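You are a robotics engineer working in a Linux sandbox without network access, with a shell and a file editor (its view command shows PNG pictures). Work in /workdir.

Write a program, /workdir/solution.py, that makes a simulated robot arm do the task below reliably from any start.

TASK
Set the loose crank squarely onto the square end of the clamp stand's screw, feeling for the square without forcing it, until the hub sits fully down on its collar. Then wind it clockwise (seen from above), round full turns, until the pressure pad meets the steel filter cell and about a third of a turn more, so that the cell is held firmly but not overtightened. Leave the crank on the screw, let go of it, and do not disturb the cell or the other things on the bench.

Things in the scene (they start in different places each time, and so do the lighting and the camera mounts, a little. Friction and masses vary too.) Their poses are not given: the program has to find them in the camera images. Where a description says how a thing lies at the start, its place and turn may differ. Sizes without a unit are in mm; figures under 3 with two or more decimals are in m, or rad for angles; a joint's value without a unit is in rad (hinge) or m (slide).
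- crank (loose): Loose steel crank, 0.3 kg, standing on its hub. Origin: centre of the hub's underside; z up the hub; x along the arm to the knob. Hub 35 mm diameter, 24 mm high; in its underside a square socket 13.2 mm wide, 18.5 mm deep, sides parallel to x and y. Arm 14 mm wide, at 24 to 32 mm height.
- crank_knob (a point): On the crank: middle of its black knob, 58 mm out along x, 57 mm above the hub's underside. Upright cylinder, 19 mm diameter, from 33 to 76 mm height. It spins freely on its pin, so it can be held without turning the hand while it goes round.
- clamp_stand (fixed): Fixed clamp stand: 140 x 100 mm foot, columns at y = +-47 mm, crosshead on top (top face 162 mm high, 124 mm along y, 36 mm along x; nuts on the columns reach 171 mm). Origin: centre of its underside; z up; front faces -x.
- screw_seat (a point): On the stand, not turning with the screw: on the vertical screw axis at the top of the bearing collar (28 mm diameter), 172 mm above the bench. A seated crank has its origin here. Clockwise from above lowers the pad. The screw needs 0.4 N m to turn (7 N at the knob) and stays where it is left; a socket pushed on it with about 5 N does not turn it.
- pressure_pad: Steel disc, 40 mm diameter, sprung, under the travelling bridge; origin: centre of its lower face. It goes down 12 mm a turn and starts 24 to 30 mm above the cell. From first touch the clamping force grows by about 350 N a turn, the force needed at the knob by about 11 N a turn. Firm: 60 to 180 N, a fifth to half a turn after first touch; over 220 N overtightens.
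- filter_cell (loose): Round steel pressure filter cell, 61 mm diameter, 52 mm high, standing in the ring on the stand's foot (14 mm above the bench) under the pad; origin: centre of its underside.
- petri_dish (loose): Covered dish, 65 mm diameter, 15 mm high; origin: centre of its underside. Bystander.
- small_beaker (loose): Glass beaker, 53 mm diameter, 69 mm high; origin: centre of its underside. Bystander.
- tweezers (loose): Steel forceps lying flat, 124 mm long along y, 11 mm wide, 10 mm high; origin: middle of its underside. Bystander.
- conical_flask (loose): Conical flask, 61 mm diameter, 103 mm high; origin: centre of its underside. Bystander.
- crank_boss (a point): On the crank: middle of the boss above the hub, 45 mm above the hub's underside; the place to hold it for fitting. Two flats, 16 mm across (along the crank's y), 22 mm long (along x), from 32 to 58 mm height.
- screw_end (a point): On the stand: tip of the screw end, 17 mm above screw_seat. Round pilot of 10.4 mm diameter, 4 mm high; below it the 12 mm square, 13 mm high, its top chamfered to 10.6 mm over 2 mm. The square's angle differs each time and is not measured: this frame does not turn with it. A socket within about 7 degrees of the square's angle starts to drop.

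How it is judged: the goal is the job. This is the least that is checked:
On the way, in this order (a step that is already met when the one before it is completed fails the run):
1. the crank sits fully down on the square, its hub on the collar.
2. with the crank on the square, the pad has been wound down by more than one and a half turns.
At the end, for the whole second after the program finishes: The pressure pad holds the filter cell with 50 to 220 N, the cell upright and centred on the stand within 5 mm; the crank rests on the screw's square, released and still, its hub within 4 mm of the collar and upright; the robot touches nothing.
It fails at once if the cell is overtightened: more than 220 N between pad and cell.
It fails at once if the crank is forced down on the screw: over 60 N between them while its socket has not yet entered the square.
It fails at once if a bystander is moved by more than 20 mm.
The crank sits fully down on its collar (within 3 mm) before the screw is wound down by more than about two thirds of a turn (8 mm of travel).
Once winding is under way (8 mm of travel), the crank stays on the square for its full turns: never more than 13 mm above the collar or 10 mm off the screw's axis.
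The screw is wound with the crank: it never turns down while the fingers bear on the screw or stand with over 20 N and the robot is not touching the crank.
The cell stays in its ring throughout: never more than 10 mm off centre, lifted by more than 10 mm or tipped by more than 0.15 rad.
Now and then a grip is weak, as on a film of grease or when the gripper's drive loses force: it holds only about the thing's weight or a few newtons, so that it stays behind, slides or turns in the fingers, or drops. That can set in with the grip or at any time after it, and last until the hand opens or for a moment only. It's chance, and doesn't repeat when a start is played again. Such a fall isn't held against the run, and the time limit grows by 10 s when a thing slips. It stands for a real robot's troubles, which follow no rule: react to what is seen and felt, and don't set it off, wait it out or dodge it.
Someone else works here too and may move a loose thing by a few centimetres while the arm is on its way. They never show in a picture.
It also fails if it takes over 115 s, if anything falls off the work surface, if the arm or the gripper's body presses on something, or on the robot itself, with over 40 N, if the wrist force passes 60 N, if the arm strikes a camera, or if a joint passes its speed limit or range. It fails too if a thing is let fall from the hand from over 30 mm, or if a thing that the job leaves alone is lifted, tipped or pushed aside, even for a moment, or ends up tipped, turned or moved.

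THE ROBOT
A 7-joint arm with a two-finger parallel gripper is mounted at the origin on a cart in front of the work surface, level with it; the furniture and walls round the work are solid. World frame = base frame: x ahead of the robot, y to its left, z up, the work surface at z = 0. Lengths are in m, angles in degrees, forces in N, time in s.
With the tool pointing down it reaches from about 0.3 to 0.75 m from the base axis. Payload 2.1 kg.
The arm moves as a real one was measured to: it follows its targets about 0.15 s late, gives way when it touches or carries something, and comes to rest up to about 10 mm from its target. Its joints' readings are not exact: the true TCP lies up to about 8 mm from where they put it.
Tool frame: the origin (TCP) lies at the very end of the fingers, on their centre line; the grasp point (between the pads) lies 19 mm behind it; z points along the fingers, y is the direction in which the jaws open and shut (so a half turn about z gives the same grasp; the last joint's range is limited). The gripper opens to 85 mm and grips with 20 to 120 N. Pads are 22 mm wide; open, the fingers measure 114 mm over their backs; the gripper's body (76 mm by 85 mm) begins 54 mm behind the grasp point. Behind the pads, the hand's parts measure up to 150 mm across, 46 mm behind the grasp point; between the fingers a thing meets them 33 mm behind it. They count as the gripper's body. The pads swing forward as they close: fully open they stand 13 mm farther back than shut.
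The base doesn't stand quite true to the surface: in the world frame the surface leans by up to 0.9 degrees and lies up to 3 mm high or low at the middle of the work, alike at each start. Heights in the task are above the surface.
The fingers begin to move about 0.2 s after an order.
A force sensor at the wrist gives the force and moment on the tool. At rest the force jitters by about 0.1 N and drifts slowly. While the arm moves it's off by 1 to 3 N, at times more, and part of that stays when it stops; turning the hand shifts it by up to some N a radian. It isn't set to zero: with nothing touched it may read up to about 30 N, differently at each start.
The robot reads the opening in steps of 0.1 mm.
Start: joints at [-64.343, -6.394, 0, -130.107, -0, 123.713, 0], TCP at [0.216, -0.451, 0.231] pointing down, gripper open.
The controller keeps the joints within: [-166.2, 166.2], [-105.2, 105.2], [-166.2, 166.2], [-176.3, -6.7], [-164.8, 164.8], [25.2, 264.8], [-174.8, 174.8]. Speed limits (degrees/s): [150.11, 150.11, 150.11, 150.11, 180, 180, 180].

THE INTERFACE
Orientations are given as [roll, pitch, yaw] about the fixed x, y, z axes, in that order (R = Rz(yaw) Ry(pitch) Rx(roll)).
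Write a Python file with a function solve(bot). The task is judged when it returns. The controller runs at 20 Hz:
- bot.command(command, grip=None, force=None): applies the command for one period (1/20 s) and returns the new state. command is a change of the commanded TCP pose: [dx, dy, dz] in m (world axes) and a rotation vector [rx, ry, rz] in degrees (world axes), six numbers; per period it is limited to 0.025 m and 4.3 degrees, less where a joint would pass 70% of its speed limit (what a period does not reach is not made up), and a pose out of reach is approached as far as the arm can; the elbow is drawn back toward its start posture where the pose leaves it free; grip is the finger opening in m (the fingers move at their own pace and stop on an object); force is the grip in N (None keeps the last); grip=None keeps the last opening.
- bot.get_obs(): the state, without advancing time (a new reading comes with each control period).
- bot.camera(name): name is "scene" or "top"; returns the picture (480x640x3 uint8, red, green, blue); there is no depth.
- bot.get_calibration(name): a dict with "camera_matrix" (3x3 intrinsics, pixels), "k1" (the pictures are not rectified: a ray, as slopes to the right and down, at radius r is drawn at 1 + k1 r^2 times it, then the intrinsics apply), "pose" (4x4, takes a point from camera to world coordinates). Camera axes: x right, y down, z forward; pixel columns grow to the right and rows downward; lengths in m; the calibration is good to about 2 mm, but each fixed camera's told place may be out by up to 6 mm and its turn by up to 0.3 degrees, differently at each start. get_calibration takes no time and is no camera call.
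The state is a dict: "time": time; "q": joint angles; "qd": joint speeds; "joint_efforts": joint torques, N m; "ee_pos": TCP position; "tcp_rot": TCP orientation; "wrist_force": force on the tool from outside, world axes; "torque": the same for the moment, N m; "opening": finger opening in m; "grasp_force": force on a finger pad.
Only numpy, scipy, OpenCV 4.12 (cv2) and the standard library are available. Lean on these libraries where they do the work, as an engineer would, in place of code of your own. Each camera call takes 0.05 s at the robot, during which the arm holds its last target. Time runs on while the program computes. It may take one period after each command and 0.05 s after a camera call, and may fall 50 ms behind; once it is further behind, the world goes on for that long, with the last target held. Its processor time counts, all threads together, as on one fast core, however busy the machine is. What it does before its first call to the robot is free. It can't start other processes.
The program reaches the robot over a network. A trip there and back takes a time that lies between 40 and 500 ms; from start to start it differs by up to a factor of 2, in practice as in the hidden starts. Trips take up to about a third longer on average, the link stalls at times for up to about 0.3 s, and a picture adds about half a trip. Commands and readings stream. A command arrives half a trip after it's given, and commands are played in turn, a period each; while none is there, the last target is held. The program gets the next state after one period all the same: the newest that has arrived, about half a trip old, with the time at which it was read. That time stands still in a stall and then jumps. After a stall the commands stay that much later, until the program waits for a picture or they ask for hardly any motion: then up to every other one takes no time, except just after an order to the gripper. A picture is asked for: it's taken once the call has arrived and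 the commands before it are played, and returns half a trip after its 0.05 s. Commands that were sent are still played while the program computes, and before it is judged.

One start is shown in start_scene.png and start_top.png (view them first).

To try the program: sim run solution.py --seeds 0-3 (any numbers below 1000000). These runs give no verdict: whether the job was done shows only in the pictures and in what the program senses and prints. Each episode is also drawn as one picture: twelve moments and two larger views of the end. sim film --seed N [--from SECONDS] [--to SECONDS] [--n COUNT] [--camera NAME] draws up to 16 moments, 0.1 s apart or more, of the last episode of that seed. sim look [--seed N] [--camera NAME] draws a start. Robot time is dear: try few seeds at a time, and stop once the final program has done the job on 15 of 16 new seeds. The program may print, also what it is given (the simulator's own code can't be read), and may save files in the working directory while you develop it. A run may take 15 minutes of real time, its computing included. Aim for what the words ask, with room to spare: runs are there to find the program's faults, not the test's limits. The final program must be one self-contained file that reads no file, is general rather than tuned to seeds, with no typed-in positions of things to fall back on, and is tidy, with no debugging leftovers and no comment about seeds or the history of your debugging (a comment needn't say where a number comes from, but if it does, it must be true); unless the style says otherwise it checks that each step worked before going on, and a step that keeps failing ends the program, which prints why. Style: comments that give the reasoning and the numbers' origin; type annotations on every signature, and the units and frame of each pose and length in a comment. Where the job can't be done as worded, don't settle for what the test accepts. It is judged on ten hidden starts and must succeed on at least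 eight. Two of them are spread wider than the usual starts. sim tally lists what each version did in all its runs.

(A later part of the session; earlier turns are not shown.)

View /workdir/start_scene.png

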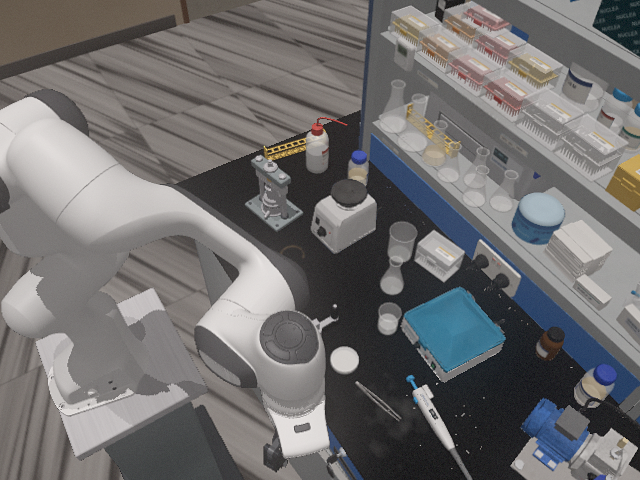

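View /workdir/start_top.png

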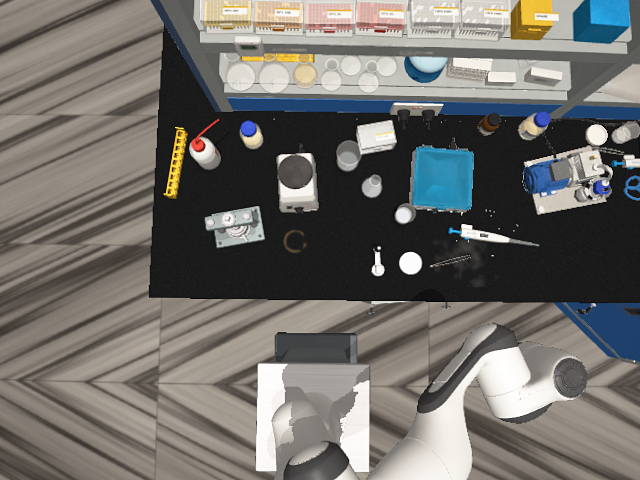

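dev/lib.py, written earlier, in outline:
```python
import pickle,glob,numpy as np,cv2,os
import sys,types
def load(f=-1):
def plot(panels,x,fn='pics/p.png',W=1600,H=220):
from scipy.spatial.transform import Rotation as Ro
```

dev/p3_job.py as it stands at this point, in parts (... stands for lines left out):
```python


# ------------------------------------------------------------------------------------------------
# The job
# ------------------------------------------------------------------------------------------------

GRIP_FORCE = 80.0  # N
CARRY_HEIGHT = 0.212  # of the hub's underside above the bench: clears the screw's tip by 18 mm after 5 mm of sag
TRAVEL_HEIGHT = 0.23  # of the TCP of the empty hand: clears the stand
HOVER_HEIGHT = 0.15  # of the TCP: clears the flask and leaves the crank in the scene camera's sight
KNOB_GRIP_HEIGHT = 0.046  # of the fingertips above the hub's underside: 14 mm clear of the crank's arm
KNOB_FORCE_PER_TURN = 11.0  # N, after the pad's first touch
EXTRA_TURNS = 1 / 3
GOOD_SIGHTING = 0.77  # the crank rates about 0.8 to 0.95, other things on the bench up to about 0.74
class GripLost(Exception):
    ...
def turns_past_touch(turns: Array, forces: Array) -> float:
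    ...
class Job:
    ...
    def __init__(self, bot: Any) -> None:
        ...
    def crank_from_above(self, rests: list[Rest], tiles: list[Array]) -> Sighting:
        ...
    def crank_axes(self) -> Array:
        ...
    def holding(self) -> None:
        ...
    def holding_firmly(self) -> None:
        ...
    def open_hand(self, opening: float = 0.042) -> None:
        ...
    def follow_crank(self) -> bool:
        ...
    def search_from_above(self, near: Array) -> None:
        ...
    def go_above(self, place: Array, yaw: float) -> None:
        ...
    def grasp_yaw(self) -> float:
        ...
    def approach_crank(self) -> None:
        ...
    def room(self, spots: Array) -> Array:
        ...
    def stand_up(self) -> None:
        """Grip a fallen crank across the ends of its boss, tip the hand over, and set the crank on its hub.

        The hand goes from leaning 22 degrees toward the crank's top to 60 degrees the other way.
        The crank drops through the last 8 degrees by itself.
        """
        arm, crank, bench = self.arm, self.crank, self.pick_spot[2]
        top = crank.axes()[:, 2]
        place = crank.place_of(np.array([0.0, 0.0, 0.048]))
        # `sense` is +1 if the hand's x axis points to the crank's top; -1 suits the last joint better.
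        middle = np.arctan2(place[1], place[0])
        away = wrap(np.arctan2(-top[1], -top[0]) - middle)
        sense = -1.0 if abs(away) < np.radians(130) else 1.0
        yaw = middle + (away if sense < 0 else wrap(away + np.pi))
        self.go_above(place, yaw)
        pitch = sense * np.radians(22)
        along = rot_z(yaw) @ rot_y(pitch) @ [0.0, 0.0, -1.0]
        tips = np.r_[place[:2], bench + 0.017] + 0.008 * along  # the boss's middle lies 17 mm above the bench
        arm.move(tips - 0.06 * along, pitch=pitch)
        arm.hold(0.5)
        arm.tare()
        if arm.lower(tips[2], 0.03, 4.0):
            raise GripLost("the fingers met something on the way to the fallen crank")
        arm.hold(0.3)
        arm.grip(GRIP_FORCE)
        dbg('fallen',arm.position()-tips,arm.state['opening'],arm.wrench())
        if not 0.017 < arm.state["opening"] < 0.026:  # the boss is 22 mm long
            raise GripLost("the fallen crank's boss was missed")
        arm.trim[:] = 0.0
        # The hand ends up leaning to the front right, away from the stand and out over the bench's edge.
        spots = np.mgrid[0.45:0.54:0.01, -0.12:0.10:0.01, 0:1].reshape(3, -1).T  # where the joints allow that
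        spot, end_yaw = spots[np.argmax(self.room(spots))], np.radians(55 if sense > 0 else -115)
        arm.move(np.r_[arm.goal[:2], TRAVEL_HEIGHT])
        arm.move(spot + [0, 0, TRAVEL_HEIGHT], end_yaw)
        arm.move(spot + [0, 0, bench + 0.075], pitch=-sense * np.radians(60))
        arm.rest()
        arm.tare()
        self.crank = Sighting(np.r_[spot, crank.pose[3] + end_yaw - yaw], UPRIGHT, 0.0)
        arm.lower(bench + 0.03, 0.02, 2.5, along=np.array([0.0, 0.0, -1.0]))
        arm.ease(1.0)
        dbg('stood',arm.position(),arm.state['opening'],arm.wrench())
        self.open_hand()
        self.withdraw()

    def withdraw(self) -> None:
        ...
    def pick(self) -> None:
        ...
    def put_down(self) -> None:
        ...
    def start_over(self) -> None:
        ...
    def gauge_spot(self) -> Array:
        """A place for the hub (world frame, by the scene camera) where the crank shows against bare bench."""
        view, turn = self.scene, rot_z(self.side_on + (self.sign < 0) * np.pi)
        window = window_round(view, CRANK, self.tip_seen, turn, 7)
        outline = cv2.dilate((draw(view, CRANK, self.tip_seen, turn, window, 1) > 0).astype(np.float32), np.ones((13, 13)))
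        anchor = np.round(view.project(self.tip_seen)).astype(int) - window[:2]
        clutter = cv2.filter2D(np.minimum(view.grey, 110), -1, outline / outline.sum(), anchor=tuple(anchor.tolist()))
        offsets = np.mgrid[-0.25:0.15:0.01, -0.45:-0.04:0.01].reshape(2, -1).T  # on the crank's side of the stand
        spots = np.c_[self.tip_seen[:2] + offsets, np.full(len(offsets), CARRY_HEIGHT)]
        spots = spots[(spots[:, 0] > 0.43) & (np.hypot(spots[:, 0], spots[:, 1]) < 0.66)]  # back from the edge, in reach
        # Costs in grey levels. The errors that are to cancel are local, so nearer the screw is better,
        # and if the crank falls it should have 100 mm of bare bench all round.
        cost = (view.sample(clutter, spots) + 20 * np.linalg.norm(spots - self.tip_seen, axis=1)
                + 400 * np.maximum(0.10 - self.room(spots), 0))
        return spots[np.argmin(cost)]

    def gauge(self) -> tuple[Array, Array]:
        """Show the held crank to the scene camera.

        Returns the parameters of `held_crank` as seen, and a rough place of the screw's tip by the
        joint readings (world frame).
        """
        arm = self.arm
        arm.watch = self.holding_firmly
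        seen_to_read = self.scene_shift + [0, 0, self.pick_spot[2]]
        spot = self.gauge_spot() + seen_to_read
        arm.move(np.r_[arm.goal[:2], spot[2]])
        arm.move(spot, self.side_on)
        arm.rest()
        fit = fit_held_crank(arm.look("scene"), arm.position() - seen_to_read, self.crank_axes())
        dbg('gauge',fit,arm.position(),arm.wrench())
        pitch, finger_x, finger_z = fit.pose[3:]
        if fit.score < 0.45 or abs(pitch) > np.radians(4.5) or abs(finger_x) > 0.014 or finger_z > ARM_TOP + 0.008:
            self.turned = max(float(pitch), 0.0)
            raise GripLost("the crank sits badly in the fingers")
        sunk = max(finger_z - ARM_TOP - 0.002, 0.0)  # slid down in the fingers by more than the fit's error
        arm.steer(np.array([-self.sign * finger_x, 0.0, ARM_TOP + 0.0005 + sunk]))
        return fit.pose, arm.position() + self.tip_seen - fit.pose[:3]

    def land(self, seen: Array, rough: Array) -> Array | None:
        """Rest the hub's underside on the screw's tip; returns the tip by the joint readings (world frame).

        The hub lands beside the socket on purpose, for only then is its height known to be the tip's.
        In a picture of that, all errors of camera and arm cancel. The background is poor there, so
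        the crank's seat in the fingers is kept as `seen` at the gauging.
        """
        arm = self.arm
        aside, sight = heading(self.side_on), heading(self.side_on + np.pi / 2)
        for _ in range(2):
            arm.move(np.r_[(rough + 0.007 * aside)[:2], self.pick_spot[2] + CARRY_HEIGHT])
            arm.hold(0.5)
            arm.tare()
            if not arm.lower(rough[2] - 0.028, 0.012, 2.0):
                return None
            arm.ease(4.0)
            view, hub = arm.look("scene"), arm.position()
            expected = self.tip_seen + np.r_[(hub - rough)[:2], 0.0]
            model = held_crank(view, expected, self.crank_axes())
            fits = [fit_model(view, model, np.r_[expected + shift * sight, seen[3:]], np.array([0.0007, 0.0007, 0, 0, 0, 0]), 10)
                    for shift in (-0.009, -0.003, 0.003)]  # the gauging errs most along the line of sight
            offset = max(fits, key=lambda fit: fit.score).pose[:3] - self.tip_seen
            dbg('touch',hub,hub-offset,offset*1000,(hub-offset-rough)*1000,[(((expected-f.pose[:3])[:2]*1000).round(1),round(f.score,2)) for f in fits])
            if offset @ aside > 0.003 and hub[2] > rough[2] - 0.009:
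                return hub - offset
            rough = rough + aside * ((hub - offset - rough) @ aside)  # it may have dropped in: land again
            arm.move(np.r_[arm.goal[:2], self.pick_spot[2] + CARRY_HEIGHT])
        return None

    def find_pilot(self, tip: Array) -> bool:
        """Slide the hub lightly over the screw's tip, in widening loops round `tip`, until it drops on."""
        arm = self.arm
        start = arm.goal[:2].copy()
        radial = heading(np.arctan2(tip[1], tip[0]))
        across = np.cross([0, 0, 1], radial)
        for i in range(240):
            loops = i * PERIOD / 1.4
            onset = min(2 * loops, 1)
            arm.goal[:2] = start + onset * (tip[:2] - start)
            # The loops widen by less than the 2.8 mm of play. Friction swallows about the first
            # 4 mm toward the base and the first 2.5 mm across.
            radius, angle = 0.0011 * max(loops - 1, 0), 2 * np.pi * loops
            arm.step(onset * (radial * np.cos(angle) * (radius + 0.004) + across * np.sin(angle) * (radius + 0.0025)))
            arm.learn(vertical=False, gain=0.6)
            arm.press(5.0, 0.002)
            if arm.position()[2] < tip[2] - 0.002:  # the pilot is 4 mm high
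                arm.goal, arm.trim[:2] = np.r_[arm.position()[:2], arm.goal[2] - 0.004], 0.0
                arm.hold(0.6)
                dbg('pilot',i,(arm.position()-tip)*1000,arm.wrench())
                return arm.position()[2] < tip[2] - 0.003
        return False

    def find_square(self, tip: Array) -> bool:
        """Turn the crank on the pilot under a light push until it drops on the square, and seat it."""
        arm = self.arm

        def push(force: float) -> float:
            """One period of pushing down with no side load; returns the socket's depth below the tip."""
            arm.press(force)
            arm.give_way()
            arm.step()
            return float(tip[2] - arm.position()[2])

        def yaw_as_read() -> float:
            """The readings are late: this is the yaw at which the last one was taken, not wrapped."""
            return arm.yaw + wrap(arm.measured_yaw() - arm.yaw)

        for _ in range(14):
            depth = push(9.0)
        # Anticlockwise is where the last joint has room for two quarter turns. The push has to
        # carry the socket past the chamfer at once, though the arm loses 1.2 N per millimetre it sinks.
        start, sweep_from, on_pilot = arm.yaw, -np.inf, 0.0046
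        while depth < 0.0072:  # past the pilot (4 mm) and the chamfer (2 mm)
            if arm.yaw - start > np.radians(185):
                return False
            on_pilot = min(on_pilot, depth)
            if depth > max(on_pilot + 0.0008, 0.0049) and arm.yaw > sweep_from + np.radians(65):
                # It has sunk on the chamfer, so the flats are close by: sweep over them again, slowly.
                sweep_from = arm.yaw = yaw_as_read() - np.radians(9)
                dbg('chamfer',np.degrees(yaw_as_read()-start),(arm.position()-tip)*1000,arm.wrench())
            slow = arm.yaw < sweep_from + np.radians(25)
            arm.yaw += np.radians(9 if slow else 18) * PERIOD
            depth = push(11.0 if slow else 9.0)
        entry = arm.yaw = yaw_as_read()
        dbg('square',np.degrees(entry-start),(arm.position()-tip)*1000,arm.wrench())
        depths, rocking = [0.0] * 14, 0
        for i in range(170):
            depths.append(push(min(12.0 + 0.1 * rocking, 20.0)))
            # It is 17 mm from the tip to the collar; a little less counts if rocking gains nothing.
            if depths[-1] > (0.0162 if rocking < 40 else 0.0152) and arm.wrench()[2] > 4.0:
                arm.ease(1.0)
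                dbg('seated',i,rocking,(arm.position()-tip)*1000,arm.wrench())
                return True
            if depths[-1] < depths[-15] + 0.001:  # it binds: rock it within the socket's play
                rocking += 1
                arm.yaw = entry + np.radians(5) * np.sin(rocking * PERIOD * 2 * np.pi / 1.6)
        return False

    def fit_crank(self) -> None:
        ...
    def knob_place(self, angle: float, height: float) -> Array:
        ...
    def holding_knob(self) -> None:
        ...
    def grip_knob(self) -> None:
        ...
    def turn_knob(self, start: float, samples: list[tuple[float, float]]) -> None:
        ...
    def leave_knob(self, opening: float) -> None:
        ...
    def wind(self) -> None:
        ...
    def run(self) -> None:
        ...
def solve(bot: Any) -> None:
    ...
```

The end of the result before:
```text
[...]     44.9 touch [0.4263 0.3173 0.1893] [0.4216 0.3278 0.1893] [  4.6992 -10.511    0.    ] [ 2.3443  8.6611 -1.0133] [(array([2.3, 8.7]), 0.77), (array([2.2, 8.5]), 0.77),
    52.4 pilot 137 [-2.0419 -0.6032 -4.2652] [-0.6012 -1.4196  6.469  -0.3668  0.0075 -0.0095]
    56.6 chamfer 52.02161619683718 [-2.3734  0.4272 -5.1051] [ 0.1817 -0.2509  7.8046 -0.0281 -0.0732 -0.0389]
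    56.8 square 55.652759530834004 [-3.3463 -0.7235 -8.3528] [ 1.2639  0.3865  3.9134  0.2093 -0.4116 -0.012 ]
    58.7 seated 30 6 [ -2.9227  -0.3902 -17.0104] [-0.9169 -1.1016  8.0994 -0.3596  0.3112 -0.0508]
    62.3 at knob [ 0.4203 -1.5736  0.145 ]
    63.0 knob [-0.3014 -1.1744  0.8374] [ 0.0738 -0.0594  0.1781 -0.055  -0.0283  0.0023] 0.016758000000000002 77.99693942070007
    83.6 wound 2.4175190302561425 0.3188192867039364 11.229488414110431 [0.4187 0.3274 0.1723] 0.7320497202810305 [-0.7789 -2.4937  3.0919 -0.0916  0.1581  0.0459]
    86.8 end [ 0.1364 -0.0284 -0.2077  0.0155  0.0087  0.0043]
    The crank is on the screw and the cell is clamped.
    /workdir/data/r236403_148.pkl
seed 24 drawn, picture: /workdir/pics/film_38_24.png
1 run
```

```bash
cd /workdir; (cat dev/p1_vision.py dev/p2_arm.py dev/p3_job.py dev/logwrap.py; echo "_FAULTS=[('gripped',48)]"; cat dev/inject.py) > dev/inj.py; sim run dev/inj.py --seeds 25-27 2>&1 | grep -v -E "survey|held|hub top|relaxed|printed|knob|chamfer|drawn" | grep -v " 0.[56][0-9]* 0.[0-9]*$"| cut -c1-170
```

```text
seed 25: ran (78.92 s, 4.84 s of it while the program computed)
  peaks (forces smoothed over 0.04 s; joint_speed as a share of its limit): {'wrist_N': 11.63, 'joint_speed': 0.44}
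    2.4   sight [ 0.4848 -0.1571  0.      2.0983] upright 0.93 0.93
    6.1   sight [ 0.485  -0.1619  0.      2.0884] upright 0.95 0.94
    12.4 gripped [ 0.4852 -0.1598  0.0037] [ 0.1998  1.0685  4.6591  0.3392  0.0301 -0.0133] 0.014497000000000001 81.04587034534234
    INJECT gripped
    Fitting: it has left the fingers; starting over.
    16.3 LOST it has left the fingers
    21.6   sight [ 0.5204 -0.2962  0.0181  4.3614] lying 0.71 0.64
    22.3   sight [ 0.4049 -0.1843  0.0075  2.8518] leaning 0.71 0.72
    23.1   sight [ 0.3944 -0.1828  0.      2.7866] upright 0.87 0.89
    26.7   sight [ 0.3947 -0.187   0.      2.7658] upright 0.94 0.93
    32.4 gripped [ 0.3954 -0.1836  0.0038] [ 0.8836  0.0676  1.178   0.0355 -0.0739  0.0084] 0.014364 79.0918297456301
    36.0 gauge Fit(pose=array([ 0.4705, -0.2245,  0.2063, -0.0119,  0.0069,  0.0319]), score=0.7558076248469273) [ 0.4696 -0.218   0.2101] [ 0.4002 -0.1102 -2.1907  0.019
    42.3 touch [0.5132 0.1626 0.1903] [0.5082 0.1717 0.1903] [ 5.0211 -9.0375  0.    ] [ 2.3492  6.2851 -2.6505] [(array([2.7, 6.8]), 0.83), (array([2.3, 6.3]), 0.83), (a
    45.0 pilot 42 [-0.9111  2.2112 -9.5606] [ 1.9799 -0.2499  0.0619 -0.0971 -0.6643 -0.0104]
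    45.7 square 0.015800469907241908 [ -0.9004   2.1857 -10.9223] [ 1.9051  0.6496 -0.0031  0.0926 -0.5923 -0.0083]
    46.8 seated 13 0 [ -0.7242   2.2912 -16.8086] [-0.2983  0.2573  4.8167 -0.0471  0.0229 -0.0031]
    74.2 wound 2.738708201608173 0.3205086228578314 11.19793285647759 [0.5075 0.174  0.1734] 2.706450521225801 [ 0.7775 -6.0048  0.3859  0.1907  0.031   0.0385]
    77.4 end [ 0.0798  0.1089 -0.0718 -0.0261  0.0208  0.0137]
    The crank is on the screw and the cell is clamped.
    /workdir/data/r236723_54.pkl
seed 26: ran (85.94 s, 14.57 s of it while the program computed)
  peaks (forces smoothed over 0.04 s; joint_speed as a share of its limit): {'wrist_N': 11.23, 'joint_speed': 0.68}
    2.4   sight [0.5046 0.0471 0.     2.7345] upright 0.95 0.94
    6.7   sight [0.5033 0.0459 0.     2.7041] upright 0.93 0.93
    12.8 gripped [0.5059 0.0458 0.0018] [ 0.3657 -0.0408  0.6906  0.0172  0.0831 -0.0034] 0.014231 80.7118446315394
    INJECT gripped
    Fitting: the grip has gone weak; starting over.
    16.2 LOST the grip has gone weak
    While putting the crank down: it has left the fingers.
    20.9   sight [0.2952 0.0622 0.0181 1.626 ] lying 0.72 0.81
    21.1   sight [0.6336 0.0614 0.0181 5.9344] lying 0.71 0.83
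    21.6   sight [0.2969 0.0516 0.0181 5.112 ] lying 0.78 0.87
    Fitting: the fingers met something on the way to the fallen crank; starting over.
    29.8 LOST the fingers met something on the way to the fallen crank
    35.6   sight [0.3506 0.0745 0.0181 5.1623] lying 0.76 0.92
    35.7   sight [0.2961 0.0631 0.0181 1.6594] lying 0.7 0.79
    36.5   sight [0.2981 0.0492 0.0181 5.2039] lying 0.78 0.89
    Fitting: the fingers met something on the way to the fallen crank; starting over.
    44.7 LOST the fingers met something on the way to the fallen crank
    50.3   sight [0.3501 0.0766 0.0181 5.2478] lying 0.75 0.93
    51.0   sight [0.3006 0.0474 0.0181 5.2644] lying 0.78 0.9
    51.0   sight [0.3007 0.0465 0.0181 5.2782] lying 0.76 0.9
    60.5 fallen [0.0006 0.0008 0.0429] 0.0 [ 0.2013 -0.2556  0.1613 -0.0454  0.0994  0.0009]
    Fitting: the fallen crank's boss was missed; starting over.
    60.5 LOST the fallen crank's boss was missed
    66.4   sight [0.35   0.0766 0.0181 5.2502] lying 0.77 0.93
    66.6   sight [0.3501 0.0766 0.0181 5.2493] lying 0.73 0.93
    67.1   sight [0.2999 0.0479 0.0181 5.2745] lying 0.79 0.9
    67.2   sight [0.3    0.0477 0.0181 5.2745] lying 0.76 0.9
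    76.8 fallen [-0.0013  0.001   0.0589] 0.0 [-0.3819 -0.4946  0.0046 -0.1152  0.1199 -0.0077]
    Fitting: the fallen crank's boss was missed; starting over.
    76.8 LOST the fallen crank's boss was missed
    82.6   sight [0.3499 0.0767 0.0181 5.2521] lying 0.76 0.93
    82.9   sight [0.3501 0.0767 0.0181 5.2502] lying 0.73 0.93
    83.2   sight [0.3    0.0481 0.0181 5.2687] lying 0.79 0.9
    83.3   sight [0.3001 0.0477 0.0181 5.2737] lying 0.77 0.9
    Stopped: the crank could not be picked up and carried in five tries.
    /workdir/data/r236782_414.pkl
seed 27: ran (103.17 s, 2.49 s of it while the program computed)
  peaks (forces smoothed over 0.04 s; joint_speed as a share of its limit): {'wrist_N': 12.0, 'joint_speed': 0.53}; upsets: ['crank was moved 32 mm at 4.4 s']
    2.4   sight [ 0.5899 -0.1055  0.      4.5556] upright 0.94 0.95
    6.5   sight [ 0.5601 -0.0834  0.      4.557 ] upright 0.91 0.89
    7.8   sight [ 0.5601 -0.0834  0.      4.558 ] upright 0.94 0.92
    13.7 gripped [ 0.5632 -0.0835  0.0034] [-0.4825  0.5297  1.5038  0.0389  0.0281  0.0028] 0.014497000000000001 80.5282026889779
    INJECT gripped
    Fitting: the grip has gone weak; starting over.
    17.2 LOST the grip has gone weak
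    While putting the crank down: it has left the fingers.
    22.0   sight [0.4719 0.1129 0.0181 1.6168] lying 0.87 0.95
    30.2 fallen [-0.0016 -0.0005  0.0018] 0.019950000000000002 [-0.7121  0.0285  5.7217 -0.004   0.6636  0.0059]
    40.4 stood [ 0.4717 -0.0196  0.0424] 0.019950000000000002 [-1.6925 -0.1595  7.9758  1.5522 -0.8428  0.2847]
    47.0   sight [ 0.4671 -0.0229  0.      2.3271] upright 0.87 0.87
    48.1   sight [ 0.4672 -0.0228  0.      2.331 ] upright 0.88 0.87
    54.2 gripped [ 0.4698 -0.0243  0.0023] [ 0.4075 -0.294  -0.6143  0.0591  0.0703 -0.0015] 0.014497000000000001 79.86662576136013
    57.9 gauge Fit(pose=array([ 0.4388, -0.0003,  0.207 , -0.0102,  0.0033,  0.033 ]), score=0.7642825997704724) [ 0.439  -0.0021  0.2093] [ 0.5205  0.222  -1.8936  0.064
    63.8 touch [0.4244 0.3474 0.1891] [0.4191 0.3571 0.1891] [ 5.2303 -9.6525  0.    ] [ 1.3536  7.3261 -2.1767] [(array([1.4, 7.3]), 0.85), (array([1.2, 7.3]), 0.85), (a
    66.4 pilot 39 [-0.706   2.9719 -4.4127] [-0.1282 -0.5628  8.2338 -0.0438  0.1172  0.0025]
    69.6 square 37.14076751866295 [-0.6393  1.4642 -7.4622] [ 1.4363  0.6067  4.2481  0.2373 -0.4556  0.0186]
    71.7 seated 34 0 [ -0.2014   1.7417 -16.8615] [-0.1932 -0.1435  7.8694 -0.0868  0.0616  0.1596]
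    98.4 wound 2.6334601894329555 0.3203044494368715 12.068783678805831 [0.4189 0.3588 0.1723] 3.503771536005444 [-2.7253  0.1885  2.4055  0.0329  0.1277  0.0029]
    101.6 end [ 0.0123  0.0504 -0.0943 -0.0408  0.0101 -0.0005]
    The crank is on the screw and the cell is clamped.
    /workdir/data/r236814_220.pkl
3 run
```

```bash
cd /workdir; python3 - <<'E'
import sys;sys.path.insert(0,'dev')
from lib import *
ims=[]
for f in sorted(glob.glob('data/r23[46]*'))[::-1]:
    d=load(f);L=d['notes'];T=[(k,a) for k,a in L if a[0]=='touch' and len(a)==6];P=[(k,a) for k,a in L if a[0]=='pilot']
    if not T or not P or len(ims)>=8:continue
    k0,a=T[0];k1=P[0][0];hub,tip=a[1:3];R=Ro.from_euler('xyz',d['tcp_rot'][k0:k1],degrees=True).as_matrix();p=d['ee_pos'][k0:k1]+.03*R[:,:,2];p=(p-p[0]+hub-tip)*1000
    im=np.full((400,400,3),255,np.uint8);px=lambda p:np.c_[200+p[:,0]*14,200-p[:,1]*14].astype(np.int32)
    cv2.circle(im,(200,200),28,(0,200,0));cv2.polylines(im,[px(p)],False,(0,0,255));cv2.circle(im,tuple(px(p[-1:])[0].tolist()),20,(255,0,0));ims.append(im)
cv2.imwrite('pics/c.png',np.vstack([np.hstack(ims[:4]),np.hstack(ims[4:8])]))
E
```

View /workdir/pics/c.png

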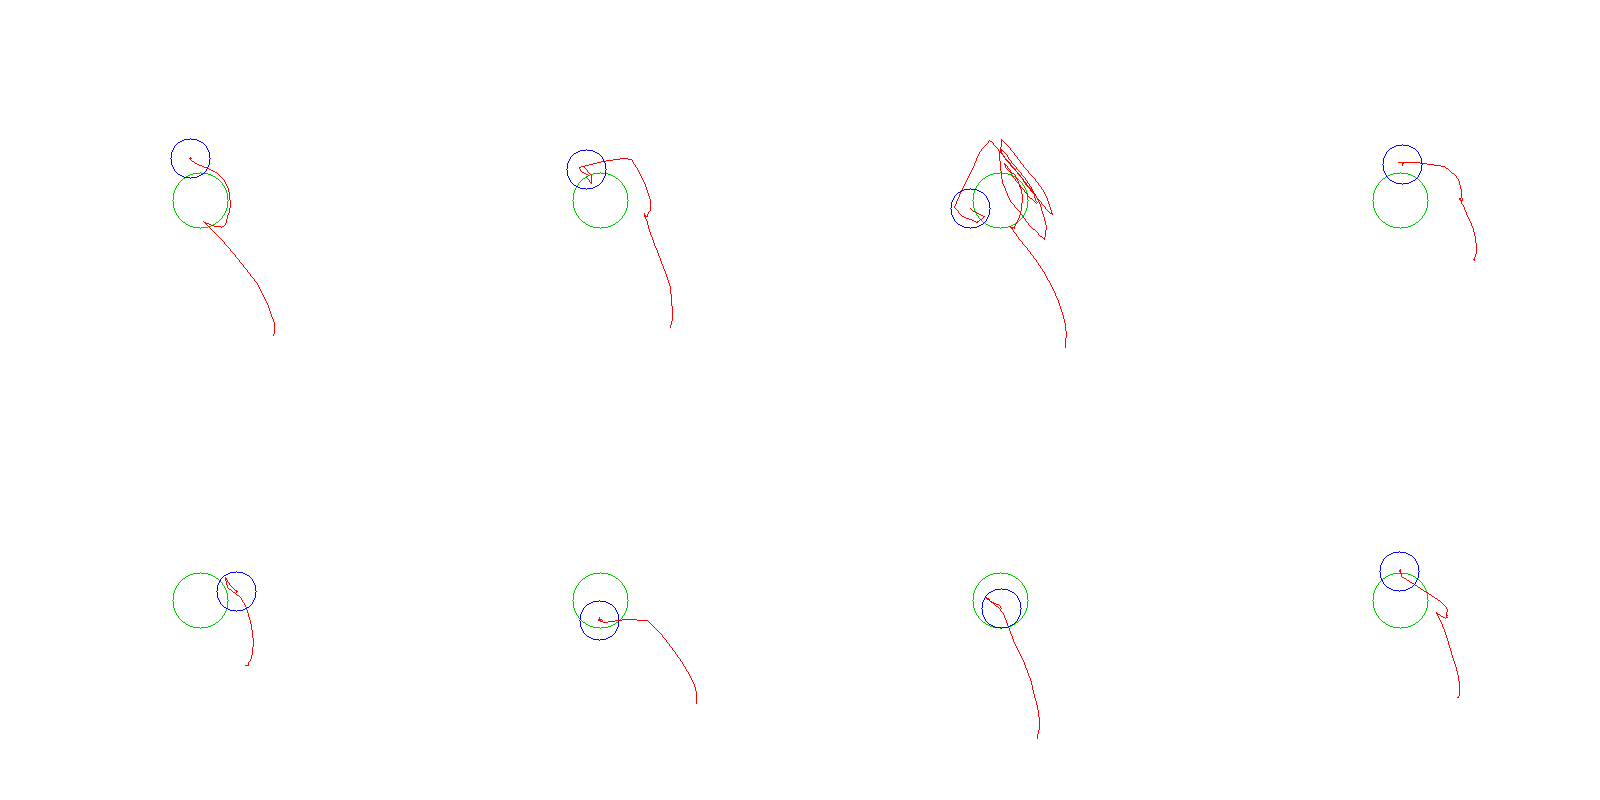

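```bash
cd /workdir; python3 - <<'E'
s=open('dev/p3_job.py').read()
s=s.replace("(radius + 0.004)","(radius + 0.0065)").replace("# 4 mm toward the base","# 6.5 mm toward the base")
s=s.replace('''        seen_to_read = self.scene_shift + [0, 0, self.pick_spot[2]]
        spot = self.gauge_spot() + seen_to_read
''','''        spot = self.gauge_spot() + self.scene_shift
''').replace("arm.position() - seen_to_read","arm.position() - self.scene_shift").replace("self.pick_spot[2] + CARRY_HEIGHT","CARRY_HEIGHT")
s=s.replace("CARRY_HEIGHT = 0.212  # of the hub's underside above the bench: clears the screw's tip by 18 mm after 5 mm of sag","CARRY_HEIGHT = 0.216  # of the hub's underside: clears the screw's tip by 22 mm after 5 mm of sag")
s=s.replace('''        pitch = sense * np.radians(22)
''','''        cramped = np.linalg.norm((place + 0.1 * top)[:2]) < 0.33  # leaning would fold the arm up against its base
        pitch = sense * np.radians(5 if cramped else 22)
''')
s=s.replace("        for i in range(170):\n            depths","        for _ in range(170):\n            depths").replace("dbg('seated',i,","dbg('seated',len(depths)-14,")
open('dev/p3_job.py','w').write(s)
E
cat > dev/build.sh <<'E'
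cd /workdir; cat dev/p1_vision.py dev/p2_arm.py dev/p3_job.py | grep -v -E '^\s*dbg\(' > solution.py
E
bash dev/build.sh; wc solution.py; awk 'length>125{print FILENAME":"FNR": "length}' solution.py; sed -n '/^# The job/,$p' solution.py
```

```text
 1147  7533 58835 solution.py
solution.py:332: 126
solution.py:353: 127
solution.py:923: 129
# The job
# ------------------------------------------------------------------------------------------------

GRIP_FORCE = 80.0  # N
CARRY_HEIGHT = 0.216  # of the hub's underside: clears the screw's tip by 22 mm after 5 mm of sag
TRAVEL_HEIGHT = 0.23  # of the TCP of the empty hand: clears the stand
HOVER_HEIGHT = 0.15  # of the TCP: clears the flask and leaves the crank in the scene camera's sight
KNOB_GRIP_HEIGHT = 0.046  # of the fingertips above the hub's underside: 14 mm clear of the crank's arm
KNOB_FORCE_PER_TURN = 11.0  # N, after the pad's first touch
EXTRA_TURNS = 1 / 3
GOOD_SIGHTING = 0.77  # the crank rates about 0.8 to 0.95, other things on the bench up to about 0.74


class GripLost(Exception):
    """The thing in the fingers is slipping or gone."""


def turns_past_touch(turns: Array, forces: Array) -> float:
    """How far the last sample is past the pad's first touch, in turns; not above 0 if there is none yet.

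    The knob force (N) is fitted as a steady part, a ripple that repeats every turn (sensor bias and
    an off-centre circle), and a ramp, whose start is the one that fits best. The turn since that
    start and the force gained since then each tell how firm the clamp is; their mean is returned.
    """
    angle = 2 * np.pi * turns
    basis = np.column_stack([np.ones_like(turns), np.cos(angle), np.sin(angle), np.cos(2 * angle), np.sin(2 * angle)])
    starts = np.arange(1.85, 2.7, 0.01)  # 24 to 30 mm at 12 mm a turn, with room for the socket's play
    columns = np.column_stack([forces, np.maximum(turns[:, None] - starts, 0)])
    columns -= basis @ np.linalg.lstsq(basis, columns, rcond=None)[0]
    forces, ramps = columns[:, 0], columns[:, 1:]
    slopes = np.clip(forces @ ramps / ((ramps ** 2).sum(0) + 1e-9), 0.8 * KNOB_FORCE_PER_TURN, 1.6 * KNOB_FORCE_PER_TURN)
    errors = forces[:, None] - slopes * ramps
    best = int(np.argmin(np.sqrt(0.25 + errors ** 2).sum(0)))  # grows only linearly for spikes
    return float((turns[-1] - starts[best]) * (1 + slopes[best] / KNOB_FORCE_PER_TURN) / 2)


class Job:
    """The steps of the task and what has been learned on the way."""

    def __init__(self, bot: Any) -> None:
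        self.arm = Arm(bot)
        self.home = (self.arm.goal.copy(), self.arm.yaw)  # from here the arm hides none of the bench
        self.sign = 1.0  # +1 if the held crank's x axis is the tool's, -1 if it is the opposite
        self.turned = 0.0  # pitch by which the held crank has turned in the fingers
        # Where the hub stood, by the joint readings (world frame): free, and its z is the bench's.
        self.pick_spot = np.zeros(3)
        self.seat = np.zeros(3)  # the screw's seat by the joint readings, world frame
        self.knob_angle = 0.0  # world yaw of the seated crank, not wrapped

        self.top, self.scene = self.arm.look("top"), self.arm.look("scene")
        stand = find_stand(self.top)
        if stand.score < 0.6:
            raise StepFailed("the clamp stand was not found")
        _, rough = search(self.scene, STAND, [stand.pose[3]], STAND_SHADES, stand.pose[:3], np.full(2, 0.03))
        seen = fit_shape(self.scene, STAND, rough)
        self.tip_seen = fit_screw_tip(self.scene, seen.pose)  # by the scene camera
        # The cameras err independently, so their mean is the best guess: this is added to what the
        # scene camera sees, and taken from what the top camera sees.
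        self.scene_shift = (stand.pose - seen.pose)[:3] / 2
        sight = self.tip_seen - self.scene.place
        self.side_on = wrap(np.arctan2(sight[1], sight[0]) + np.pi / 2, np.pi)  # yaw that shows the crank's side
        self.crank = self.crank_from_above([UPRIGHT], BENCH_TILES)

    def crank_from_above(self, rests: list[Rest], tiles: list[Array]) -> Sighting:
        """Find the crank in the latest picture from the top camera."""
        crank = find_crank(self.top, rests, tiles)
        if crank.quality < GOOD_SIGHTING:
            raise StepFailed("the crank was not found on the bench")
        crank.pose[:3] -= self.scene_shift
        return crank

    def crank_axes(self) -> Array:
        """Axes of the held crank in the world frame, by the joint readings."""
        return self.arm.axes() @ np.diag([self.sign, -self.sign, -1.0])

    def holding(self) -> None:
        """Raise GripLost if the fingers have closed on nothing."""
        if self.arm.state["opening"] < 0.011:  # the boss reads about 14 mm, the knob 17 mm
            raise GripLost("it has left the fingers")

    def holding_firmly(self) -> None:
        """Raise GripLost also if the grip has lost its force."""
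        self.holding()
        if self.arm.state["grasp_force"] < GRIP_FORCE / 3:
            raise GripLost("the grip has gone weak")

    def open_hand(self, opening: float = 0.042) -> None:
        """Let go, and steer the TCP again."""
        self.arm.watch = None
        self.arm.fingers(opening)
        self.arm.steer(np.zeros(3))

    # -- Picking up

    def follow_crank(self) -> bool:
        """Bring the crank's pose up to date with the scene camera; False if that camera cannot find it."""
        view, old = self.arm.look("scene"), self.crank
        patch = [np.r_[(old.pose[:3] - self.scene_shift)[:2], 0.07, 0.07]]
        new = find_crank(view, [old.rest], patch, old.pose[3:])
        # Where it is expected a poorer match will do; the hand shades it.
        expected = np.linalg.norm(new.pose[:2] - patch[0][:2]) < 0.012 and abs(wrap(new.pose[3] - old.pose[3])) < 0.12
        if new.quality < (0.70 if expected else 0.79):
            new = max(new, find_crank(view, [UPRIGHT, LEANING], patch), key=lambda sighting: sighting.quality)
            if new.quality < GOOD_SIGHTING:
                return False
        new.pose[:3] += self.scene_shift
        self.crank = new
        return True

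    def search_from_above(self, near: Array) -> None:
        """Take the arm out of the top camera's view and find the crank, however it lies, `near` a world place."""
        arm = self.arm
        arm.move(np.r_[arm.goal[:2], max(arm.goal[2], TRAVEL_HEIGHT)], pitch=0.0)
        arm.move(*self.home, speed=0.25)
        self.top = arm.look("top")
        self.crank = self.crank_from_above([*LYING, LEANING, UPRIGHT], [np.r_[near[:2], 0.18, 0.18]])

    def go_above(self, place: Array, yaw: float) -> None:
        """Hover over a world place with the hand upright."""
        arm = self.arm
        if np.linalg.norm((place - arm.goal)[:2]) > 0.1:  # a long way: keep above the stand and the bottles
            arm.move(np.r_[arm.goal[:2], max(arm.goal[2], TRAVEL_HEIGHT)])
            arm.move(np.r_[place[:2], TRAVEL_HEIGHT], yaw, 0.0, speed=0.25)
        arm.move(np.r_[place[:2], HOVER_HEIGHT], yaw, 0.0)

    def grasp_yaw(self) -> float:
        """Of the two hand yaws that put the jaws across the flats, the one that needs less turning later."""
        return self.side_on + wrap(self.crank.pose[3] - self.side_on, np.pi)

    def approach_crank(self) -> None:
        """Get above the crank, standing it up if need be, and look again: someone may have moved it meanwhile."""
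        arm = self.arm
        from_above = False
        for _ in range(5):
            if self.crank.rest in LYING:
                self.stand_up()
                from_above = False
            self.go_above(self.crank.place_of(BOSS_MIDDLE), self.grasp_yaw())
            arm.hold(0.4)
            if self.follow_crank():
                shift = np.linalg.norm((self.crank.place_of(BOSS_MIDDLE) - arm.goal)[:2])
                if shift < 0.012 and abs(self.grasp_yaw() - arm.yaw) < 0.12:
                    return
            elif from_above:  # the scene camera cannot make it out, but the top one has just seen it
                return
            else:
                self.search_from_above(self.crank.pose)
                from_above = True
        raise StepFailed("the crank does not stay in one place")

    def room(self, spots: Array) -> Array:
        """How far the bare black bench extends round each of the world places (n, 3), by the top picture."""
        pixels = cv2.distanceTransform((cv2.blur(self.top.grey, (3, 3)) < 90).astype(np.uint8), cv2.DIST_L2, 3)
        return self.top.sample(pixels, spots * [1, 1, 0]) * self.top.place[2] / self.top.matrix[0, 0]

    def stand_up(self) -> None:
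        """Grip a fallen crank across the ends of its boss, tip the hand over, and set the crank on its hub.

        The hand goes from leaning 22 degrees toward the crank's top to 60 degrees the other way.
        The crank drops through the last 8 degrees by itself.
        """
        arm, crank, bench = self.arm, self.crank, self.pick_spot[2]
        top = crank.axes()[:, 2]
        place = crank.place_of(np.array([0.0, 0.0, 0.048]))
        # `sense` is +1 if the hand's x axis points to the crank's top; -1 suits the last joint better.
        middle = np.arctan2(place[1], place[0])
        away = wrap(np.arctan2(-top[1], -top[0]) - middle)
        sense = -1.0 if abs(away) < np.radians(130) else 1.0
        yaw = middle + (away if sense < 0 else wrap(away + np.pi))
        self.go_above(place, yaw)
        cramped = np.linalg.norm((place + 0.1 * top)[:2]) < 0.33  # leaning would fold the arm up against its base
        pitch = sense * np.radians(5 if cramped else 22)
        along = rot_z(yaw) @ rot_y(pitch) @ [0.0, 0.0, -1.0]
        tips = np.r_[place[:2], bench + 0.017] + 0.008 * along  # the boss's middle lies 17 mm above the bench
        arm.move(tips - 0.06 * along, pitch=pitch)
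        arm.hold(0.5)
        arm.tare()
        if arm.lower(tips[2], 0.03, 4.0):
            raise GripLost("the fingers met something on the way to the fallen crank")
        arm.hold(0.3)
        arm.grip(GRIP_FORCE)
        if not 0.017 < arm.state["opening"] < 0.026:  # the boss is 22 mm long
            raise GripLost("the fallen crank's boss was missed")
        arm.trim[:] = 0.0
        # The hand ends up leaning to the front right, away from the stand and out over the bench's edge.
        spots = np.mgrid[0.45:0.54:0.01, -0.12:0.10:0.01, 0:1].reshape(3, -1).T  # where the joints allow that
        spot, end_yaw = spots[np.argmax(self.room(spots))], np.radians(55 if sense > 0 else -115)
        arm.move(np.r_[arm.goal[:2], TRAVEL_HEIGHT])
        arm.move(spot + [0, 0, TRAVEL_HEIGHT], end_yaw)
        arm.move(spot + [0, 0, bench + 0.075], pitch=-sense * np.radians(60))
        arm.rest()
        arm.tare()
        self.crank = Sighting(np.r_[spot, crank.pose[3] + end_yaw - yaw], UPRIGHT, 0.0)
        arm.lower(bench + 0.03, 0.02, 2.5, along=np.array([0.0, 0.0, -1.0]))
        arm.ease(1.0)
        self.open_hand()
        self.withdraw()

    def withdraw(self) -> None:
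        """Draw the open hand back along its axis, then up to the hovering height and upright."""
        arm = self.arm
        arm.trim[:] = 0.0
        arm.move(arm.goal - 0.06 * arm.wanted_axes()[:, 2])
        arm.move(np.r_[arm.goal[:2], max(arm.goal[2], HOVER_HEIGHT)], pitch=0.0)

    def pick(self) -> None:
        """Grip the boss with the fingertips down on the ledge round it, and lift the crank off the bench."""
        arm = self.arm
        arm.step(grip=0.042, force=20.0)
        self.approach_crank()
        crank = self.crank
        self.sign, self.turned = float(np.sign(np.cos(crank.pose[3] - arm.yaw))), 0.0
        lean = float(np.arccos(crank.rest.attitude[2, 2]))
        arm.move(crank.place_of(np.array([0, 0, 0.10])), self.grasp_yaw(), self.sign * lean)
        arm.hold(0.3)
        arm.tare()
        if arm.lower(crank.place_of(np.array([0, 0, 0.045]))[2], 0.035, 4.0):
            raise GripLost("the fingers met something on the way down")
        # Nearly shut, the fingers centre the boss and can then feel for the ledge. A grip
        # that deep has the most pad on the flats, and the hub's height in the hand is known.
        arm.hold(0.2)
        arm.fingers(0.021)
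        if not arm.lower(crank.place_of(np.array([0, 0, 0.018]))[2], 0.012, 2.0):
            raise GripLost("the crank was not under the fingers")
        arm.ease(-1.0)
        arm.grip(GRIP_FORCE)
        arm.steer(np.array([0, 0, ARM_TOP + 0.0005]))
        self.pick_spot = arm.position() - [0, 0, crank.rest.height]
        if arm.state["opening"] > 0.019:
            raise GripLost("the fingers are not on the flats")
        arm.watch = self.holding_firmly
        arm.trim[:] = 0.0
        arm.move(arm.goal + [0, 0, 0.03], pitch=0.0)

    def put_down(self) -> None:
        """Stand a badly held crank where it was picked up, leaning the hand to set it upright."""
        arm = self.arm
        arm.watch = self.holding
        yaw = self.grasp_yaw()
        pitch = -self.sign * min(self.turned, np.radians(40))
        if np.linalg.norm((arm.goal - self.pick_spot)[:2]) > 0.02:
            arm.move(np.r_[self.pick_spot[:2], arm.goal[2]], yaw, pitch)
        if arm.goal[2] > self.pick_spot[2] + 0.05:
            arm.move(self.pick_spot + [0, 0, 0.04], yaw, pitch)
            arm.hold(0.4)
            arm.tare()
        while arm.wrench()[2] < 3.0 and arm.goal[2] > self.pick_spot[2] - 0.004:
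            arm.goal[2] -= 0.02 * PERIOD
            arm.step()
        arm.ease(0.0)
        self.crank = Sighting(np.r_[self.pick_spot[:2], 0.0, yaw + (self.sign < 0) * np.pi], UPRIGHT, 0.0)

    def start_over(self) -> None:
        """After a slip or a miss: free the hand, and if the crank has fallen, find it."""
        arm = self.arm
        carrying, arm.watch = arm.watch is not None, None
        if carrying and arm.state["opening"] > 0.011:
            try:
                self.put_down()
            except GripLost as trouble:
                print(f"While putting the crank down: {trouble}.")
        place = arm.position()
        self.open_hand()
        self.withdraw()
        if self.crank.rest in LYING or (carrying and place[2] > 0.13):  # it will not be where it was last seen
            self.search_from_above(place)

    # -- Fitting

    def gauge_spot(self) -> Array:
        """A place for the hub (world frame, by the scene camera) where the crank shows against bare bench."""
        view, turn = self.scene, rot_z(self.side_on + (self.sign < 0) * np.pi)
        window = window_round(view, CRANK, self.tip_seen, turn, 7)
        outline = cv2.dilate((draw(view, CRANK, self.tip_seen, turn, window, 1) > 0).astype(np.float32), np.ones((13, 13)))
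        anchor = np.round(view.project(self.tip_seen)).astype(int) - window[:2]
        clutter = cv2.filter2D(np.minimum(view.grey, 110), -1, outline / outline.sum(), anchor=tuple(anchor.tolist()))
        offsets = np.mgrid[-0.25:0.15:0.01, -0.45:-0.04:0.01].reshape(2, -1).T  # on the crank's side of the stand
        spots = np.c_[self.tip_seen[:2] + offsets, np.full(len(offsets), CARRY_HEIGHT)]
        spots = spots[(spots[:, 0] > 0.43) & (np.hypot(spots[:, 0], spots[:, 1]) < 0.66)]  # back from the edge, in reach
        # Costs in grey levels. The errors that are to cancel are local, so nearer the screw is better,
        # and if the crank falls it should have 100 mm of bare bench all round.
        cost = (view.sample(clutter, spots) + 20 * np.linalg.norm(spots - self.tip_seen, axis=1)
                + 400 * np.maximum(0.10 - self.room(spots), 0))
        return spots[np.argmin(cost)]

    def gauge(self) -> tuple[Array, Array]:
        """Show the held crank to the scene camera.

        Returns the parameters of `held_crank` as seen, and a rough place of the screw's tip by the
        joint readings (world frame).
        """
        arm = self.arm
        arm.watch = self.holding_firmly
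        spot = self.gauge_spot() + self.scene_shift
        arm.move(np.r_[arm.goal[:2], spot[2]])
        arm.move(spot, self.side_on)
        arm.rest()
        fit = fit_held_crank(arm.look("scene"), arm.position() - self.scene_shift, self.crank_axes())
        pitch, finger_x, finger_z = fit.pose[3:]
        if fit.score < 0.45 or abs(pitch) > np.radians(4.5) or abs(finger_x) > 0.014 or finger_z > ARM_TOP + 0.008:
            self.turned = max(float(pitch), 0.0)
            raise GripLost("the crank sits badly in the fingers")
        sunk = max(finger_z - ARM_TOP - 0.002, 0.0)  # slid down in the fingers by more than the fit's error
        arm.steer(np.array([-self.sign * finger_x, 0.0, ARM_TOP + 0.0005 + sunk]))
        return fit.pose, arm.position() + self.tip_seen - fit.pose[:3]

    def land(self, seen: Array, rough: Array) -> Array | None:
        """Rest the hub's underside on the screw's tip; returns the tip by the joint readings (world frame).

        The hub lands beside the socket on purpose, for only then is its height known to be the tip's.
        In a picture of that, all errors of camera and arm cancel. The background is poor there, so
        the crank's seat in the fingers is kept as `seen` at the gauging.
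        """
        arm = self.arm
        aside, sight = heading(self.side_on), heading(self.side_on + np.pi / 2)
        for _ in range(2):
            arm.move(np.r_[(rough + 0.007 * aside)[:2], CARRY_HEIGHT])
            arm.hold(0.5)
            arm.tare()
            if not arm.lower(rough[2] - 0.028, 0.012, 2.0):
                return None
            arm.ease(4.0)
            view, hub = arm.look("scene"), arm.position()
            expected = self.tip_seen + np.r_[(hub - rough)[:2], 0.0]
            model = held_crank(view, expected, self.crank_axes())
            fits = [fit_model(view, model, np.r_[expected + shift * sight, seen[3:]], np.array([0.0007, 0.0007, 0, 0, 0, 0]), 10)
                    for shift in (-0.009, -0.003, 0.003)]  # the gauging errs most along the line of sight
            offset = max(fits, key=lambda fit: fit.score).pose[:3] - self.tip_seen
            if offset @ aside > 0.003 and hub[2] > rough[2] - 0.009:
                return hub - offset
            rough = rough + aside * ((hub - offset - rough) @ aside)  # it may have dropped in: land again
            arm.move(np.r_[arm.goal[:2], CARRY_HEIGHT])
        return None

    def find_pilot(self, tip: Array) -> bool:
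        """Slide the hub lightly over the screw's tip, in widening loops round `tip`, until it drops on."""
        arm = self.arm
        start = arm.goal[:2].copy()
        radial = heading(np.arctan2(tip[1], tip[0]))
        across = np.cross([0, 0, 1], radial)
        for i in range(240):
            loops = i * PERIOD / 1.4
            onset = min(2 * loops, 1)
            arm.goal[:2] = start + onset * (tip[:2] - start)
            # The loops widen by less than the 2.8 mm of play. Friction swallows about the first
            # 6.5 mm toward the base and the first 2.5 mm across.
            radius, angle = 0.0011 * max(loops - 1, 0), 2 * np.pi * loops
            arm.step(onset * (radial * np.cos(angle) * (radius + 0.0065) + across * np.sin(angle) * (radius + 0.0025)))
            arm.learn(vertical=False, gain=0.6)
            arm.press(5.0, 0.002)
            if arm.position()[2] < tip[2] - 0.002:  # the pilot is 4 mm high
                arm.goal, arm.trim[:2] = np.r_[arm.position()[:2], arm.goal[2] - 0.004], 0.0
                arm.hold(0.6)
                return arm.position()[2] < tip[2] - 0.003
        return False

    def find_square(self, tip: Array) -> bool:
        """Turn the crank on the pilot under a light push until it drops on the square, and seat it."""
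        arm = self.arm

        def push(force: float) -> float:
            """One period of pushing down with no side load; returns the socket's depth below the tip."""
            arm.press(force)
            arm.give_way()
            arm.step()
            return float(tip[2] - arm.position()[2])

        def yaw_as_read() -> float:
            """The readings are late: this is the yaw at which the last one was taken, not wrapped."""
            return arm.yaw + wrap(arm.measured_yaw() - arm.yaw)

        for _ in range(14):
            depth = push(9.0)
        # Anticlockwise is where the last joint has room for two quarter turns. The push has to
        # carry the socket past the chamfer at once, though the arm loses 1.2 N per millimetre it sinks.
        start, sweep_from, on_pilot = arm.yaw, -np.inf, 0.0046
        while depth < 0.0072:  # past the pilot (4 mm) and the chamfer (2 mm)
            if arm.yaw - start > np.radians(185):
                return False
            on_pilot = min(on_pilot, depth)
            if depth > max(on_pilot + 0.0008, 0.0049) and arm.yaw > sweep_from + np.radians(65):
                # It has sunk on the chamfer, so the flats are close by: sweep over them again, slowly.
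                sweep_from = arm.yaw = yaw_as_read() - np.radians(9)
            slow = arm.yaw < sweep_from + np.radians(25)
            arm.yaw += np.radians(9 if slow else 18) * PERIOD
            depth = push(11.0 if slow else 9.0)
        entry = arm.yaw = yaw_as_read()
        depths, rocking = [0.0] * 14, 0
        for _ in range(170):
            depths.append(push(min(12.0 + 0.1 * rocking, 20.0)))
            # It is 17 mm from the tip to the collar; a little less counts if rocking gains nothing.
            if depths[-1] > (0.0162 if rocking < 40 else 0.0152) and arm.wrench()[2] > 4.0:
                arm.ease(1.0)
                return True
            if depths[-1] < depths[-15] + 0.001:  # it binds: rock it within the socket's play
                rocking += 1
                arm.yaw = entry + np.radians(5) * np.sin(rocking * PERIOD * 2 * np.pi / 1.6)
        return False

    def fit_crank(self) -> None:
        """Put the held crank on the screw, fully down, and let go of it."""
        arm = self.arm
        for _ in range(3):
            seen, rough = self.gauge()
            arm.watch = self.holding  # over the stand a weak grip is no reason to stop: the fingertips push on the ledge
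            tip = self.land(seen, rough)
            if tip is not None and self.find_pilot(tip) and self.find_square(tip):
                self.seat = arm.position()
                self.knob_angle = arm.measured_yaw() + (self.sign < 0) * np.pi
                arm.hold(0.2)
                self.open_hand()
                return
            arm.move(np.r_[arm.goal[:2], CARRY_HEIGHT])
            arm.rest()
            arm.trim[:] = 0.0
        raise StepFailed("the socket did not go down on the square in three tries")

    # -- Winding

    def knob_place(self, angle: float, height: float) -> Array:
        """World place on the knob's circle at `angle`, `height` above the seat."""
        return self.seat + CRANK_RADIUS * heading(angle) + [0, 0, height]

    def holding_knob(self) -> None:
        """Raise GripLost if the grip is weak or the knob has slid away from the pads' middle."""
        self.holding_firmly()
        if abs(np.linalg.norm((self.arm.position() - self.seat)[:2]) - CRANK_RADIUS) > 0.009:
            raise GripLost("the knob has slid in the fingers")

    def grip_knob(self) -> None:
        """Bring the open fingers, level with the knob or from above, to either side of it and close them."""
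        arm = self.arm
        height, yaw = max(arm.goal[2] - self.seat[2], KNOB_GRIP_HEIGHT), arm.yaw
        if height > 0.08:  # above the knob: turn the jaws along its circle, where its place is least sure
            middle = np.arctan2(self.seat[1], self.seat[0])  # the yaw at which the last joint is mid-range
            yaw = middle + wrap(self.knob_angle - middle, np.pi)
        arm.move(self.knob_place(self.knob_angle, height), yaw)
        arm.rest()
        arm.tare()
        if arm.lower(self.seat[2] + KNOB_GRIP_HEIGHT + 0.001, 0.04, 5.0):
            raise GripLost("the fingers met something on the way down to the knob")
        arm.hold(1.0, learn=True)
        arm.tare()
        arm.grip(GRIP_FORCE)
        arm.steer(np.array([0.0, 0.0, -0.015]))  # the middle of the pads' hold on the knob
        arm.trim[:2] = 0.0
        arm.watch = self.holding_knob

    def turn_knob(self, start: float, samples: list[tuple[float, float]]) -> None:
        """Take the knob round until a third of a turn after the pad's first touch.

        `start` is the crank's yaw when it was seated. `samples` gathers (turns, knob force in N).
        """
        arm = self.arm
        height = arm.goal[2]
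        gripped_at = wanted = self.knob_angle
        speed, past = 0.0, -1.0  # turns/s, turns
        while past < EXTRA_TURNS - 0.015:  # the arm goes on by about that much
            offset = arm.position() - self.seat
            self.knob_angle += wrap(np.arctan2(offset[1], offset[0]) - self.knob_angle)
            done = (start - self.knob_angle) / (2 * np.pi)
            force = float(arm.wrench(1)[:3] @ heading(self.knob_angle + np.pi / 2))
            if arm.fresh() and gripped_at - self.knob_angle > 0.3:  # the play has been taken up
                # The screw's drag is steady, so a much smaller pull means that the knob is staying behind.
                if len(samples) < 10 or force > 0.65 * np.median([f for _, f in samples]):
                    samples.append((done, force))
                elif done > samples[-1][0] + 0.03:
                    raise GripLost("the knob does not follow")
                if done > 1.9:
                    past = turns_past_touch(*np.array(samples).T)
            if self.knob_angle - wanted > 1.5 or force > 25.0:
                raise StepFailed("the crank is too hard to turn")
            if done > 3.0:
                raise StepFailed("the pad has not met the cell after three turns")
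            speed = min(speed + 0.01, 0.13, 0.5 * (EXTRA_TURNS - past) + 0.01)
            wanted -= 2 * np.pi * speed * PERIOD
            # The soft arm trails its goal by some 15 mm, so a slightly wider circle pulls along the tangent.
            arm.goal[:2] = (self.seat + (CRANK_RADIUS + 0.002) * heading(wanted))[:2]
            arm.press(1.0, 0.003)  # a light push keeps the hub on its collar
            arm.goal[2] = np.clip(arm.goal[2], height - 0.006, height + 0.003)
            arm.step()

    def leave_knob(self, opening: float) -> None:
        """Take the pull off the knob, let go and lift the fingers clear of it."""
        arm = self.arm
        arm.watch = None
        arm.move(np.r_[arm.position()[:2], arm.goal[2]])
        arm.hold(0.4)
        for _ in range(10):
            arm.give_way()
            arm.step()
        self.open_hand(opening)
        arm.trim[:] = 0.0
        arm.move(np.r_[arm.goal[:2], self.seat[2] + 0.10])

    def wind(self) -> None:
        """Wind the pad down on the cell, gripping the knob anew after a slip, and let go."""
        arm = self.arm
        start, samples = self.knob_angle, []
        arm.trim[:] = 0.0
        arm.move(np.r_[arm.goal[:2], self.seat[2] + KNOB_GRIP_HEIGHT])
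        misses = 0
        for _ in range(5):
            kept, gripped_at = len(samples), self.knob_angle
            try:
                self.grip_knob()
                self.turn_knob(start, samples)
                self.leave_knob(0.036)
                return
            except GripLost as trouble:
                print(f"Winding: {trouble}; gripping again.")
                if len(samples) > kept:
                    # The crank stays where it was last pulled. The last readings may be of a sliding knob.
                    self.knob_angle, misses = start - 2 * np.pi * samples[-1][0] + 0.08, 0
                    del samples[max(kept, len(samples) - 8):]
                elif arm.state["opening"] < 0.011 and self.knob_angle == gripped_at:
                    misses += 1  # closed on nothing: try a jaw's width behind, then one ahead
                    self.knob_angle += 0.6 * misses * (1 if misses % 2 else -1)
                else:
                    self.knob_angle = (self.knob_angle + gripped_at) / 2
                self.leave_knob(0.042)
                arm.fingers(0.065)
        raise StepFailed("the knob could not be held in five tries")

    def run(self) -> None:
        """Do the whole job."""
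        for _ in range(5):
            try:
                self.pick()
                self.fit_crank()
                break
            except GripLost as trouble:
                print(f"Fitting: {trouble}; starting over.")
                self.start_over()
        else:
            raise StepFailed("the crank could not be picked up and carried in five tries")
        self.wind()
        self.arm.rest()
        # The hand has not turned since the force was last zeroed, so a crank caught in it (3 N) would show.
        if self.arm.state["opening"] < 0.03 or self.arm.wrench(5)[2] < -2.0:
            raise StepFailed("the hand has not come free of the crank")
        print("The crank is on the screw and the cell is clamped.")


def solve(bot: Any) -> None:
    """Entry point."""
    try:
        Job(bot).run()
    except StepFailed as failure:
        print(f"Stopped: {failure}.")
```

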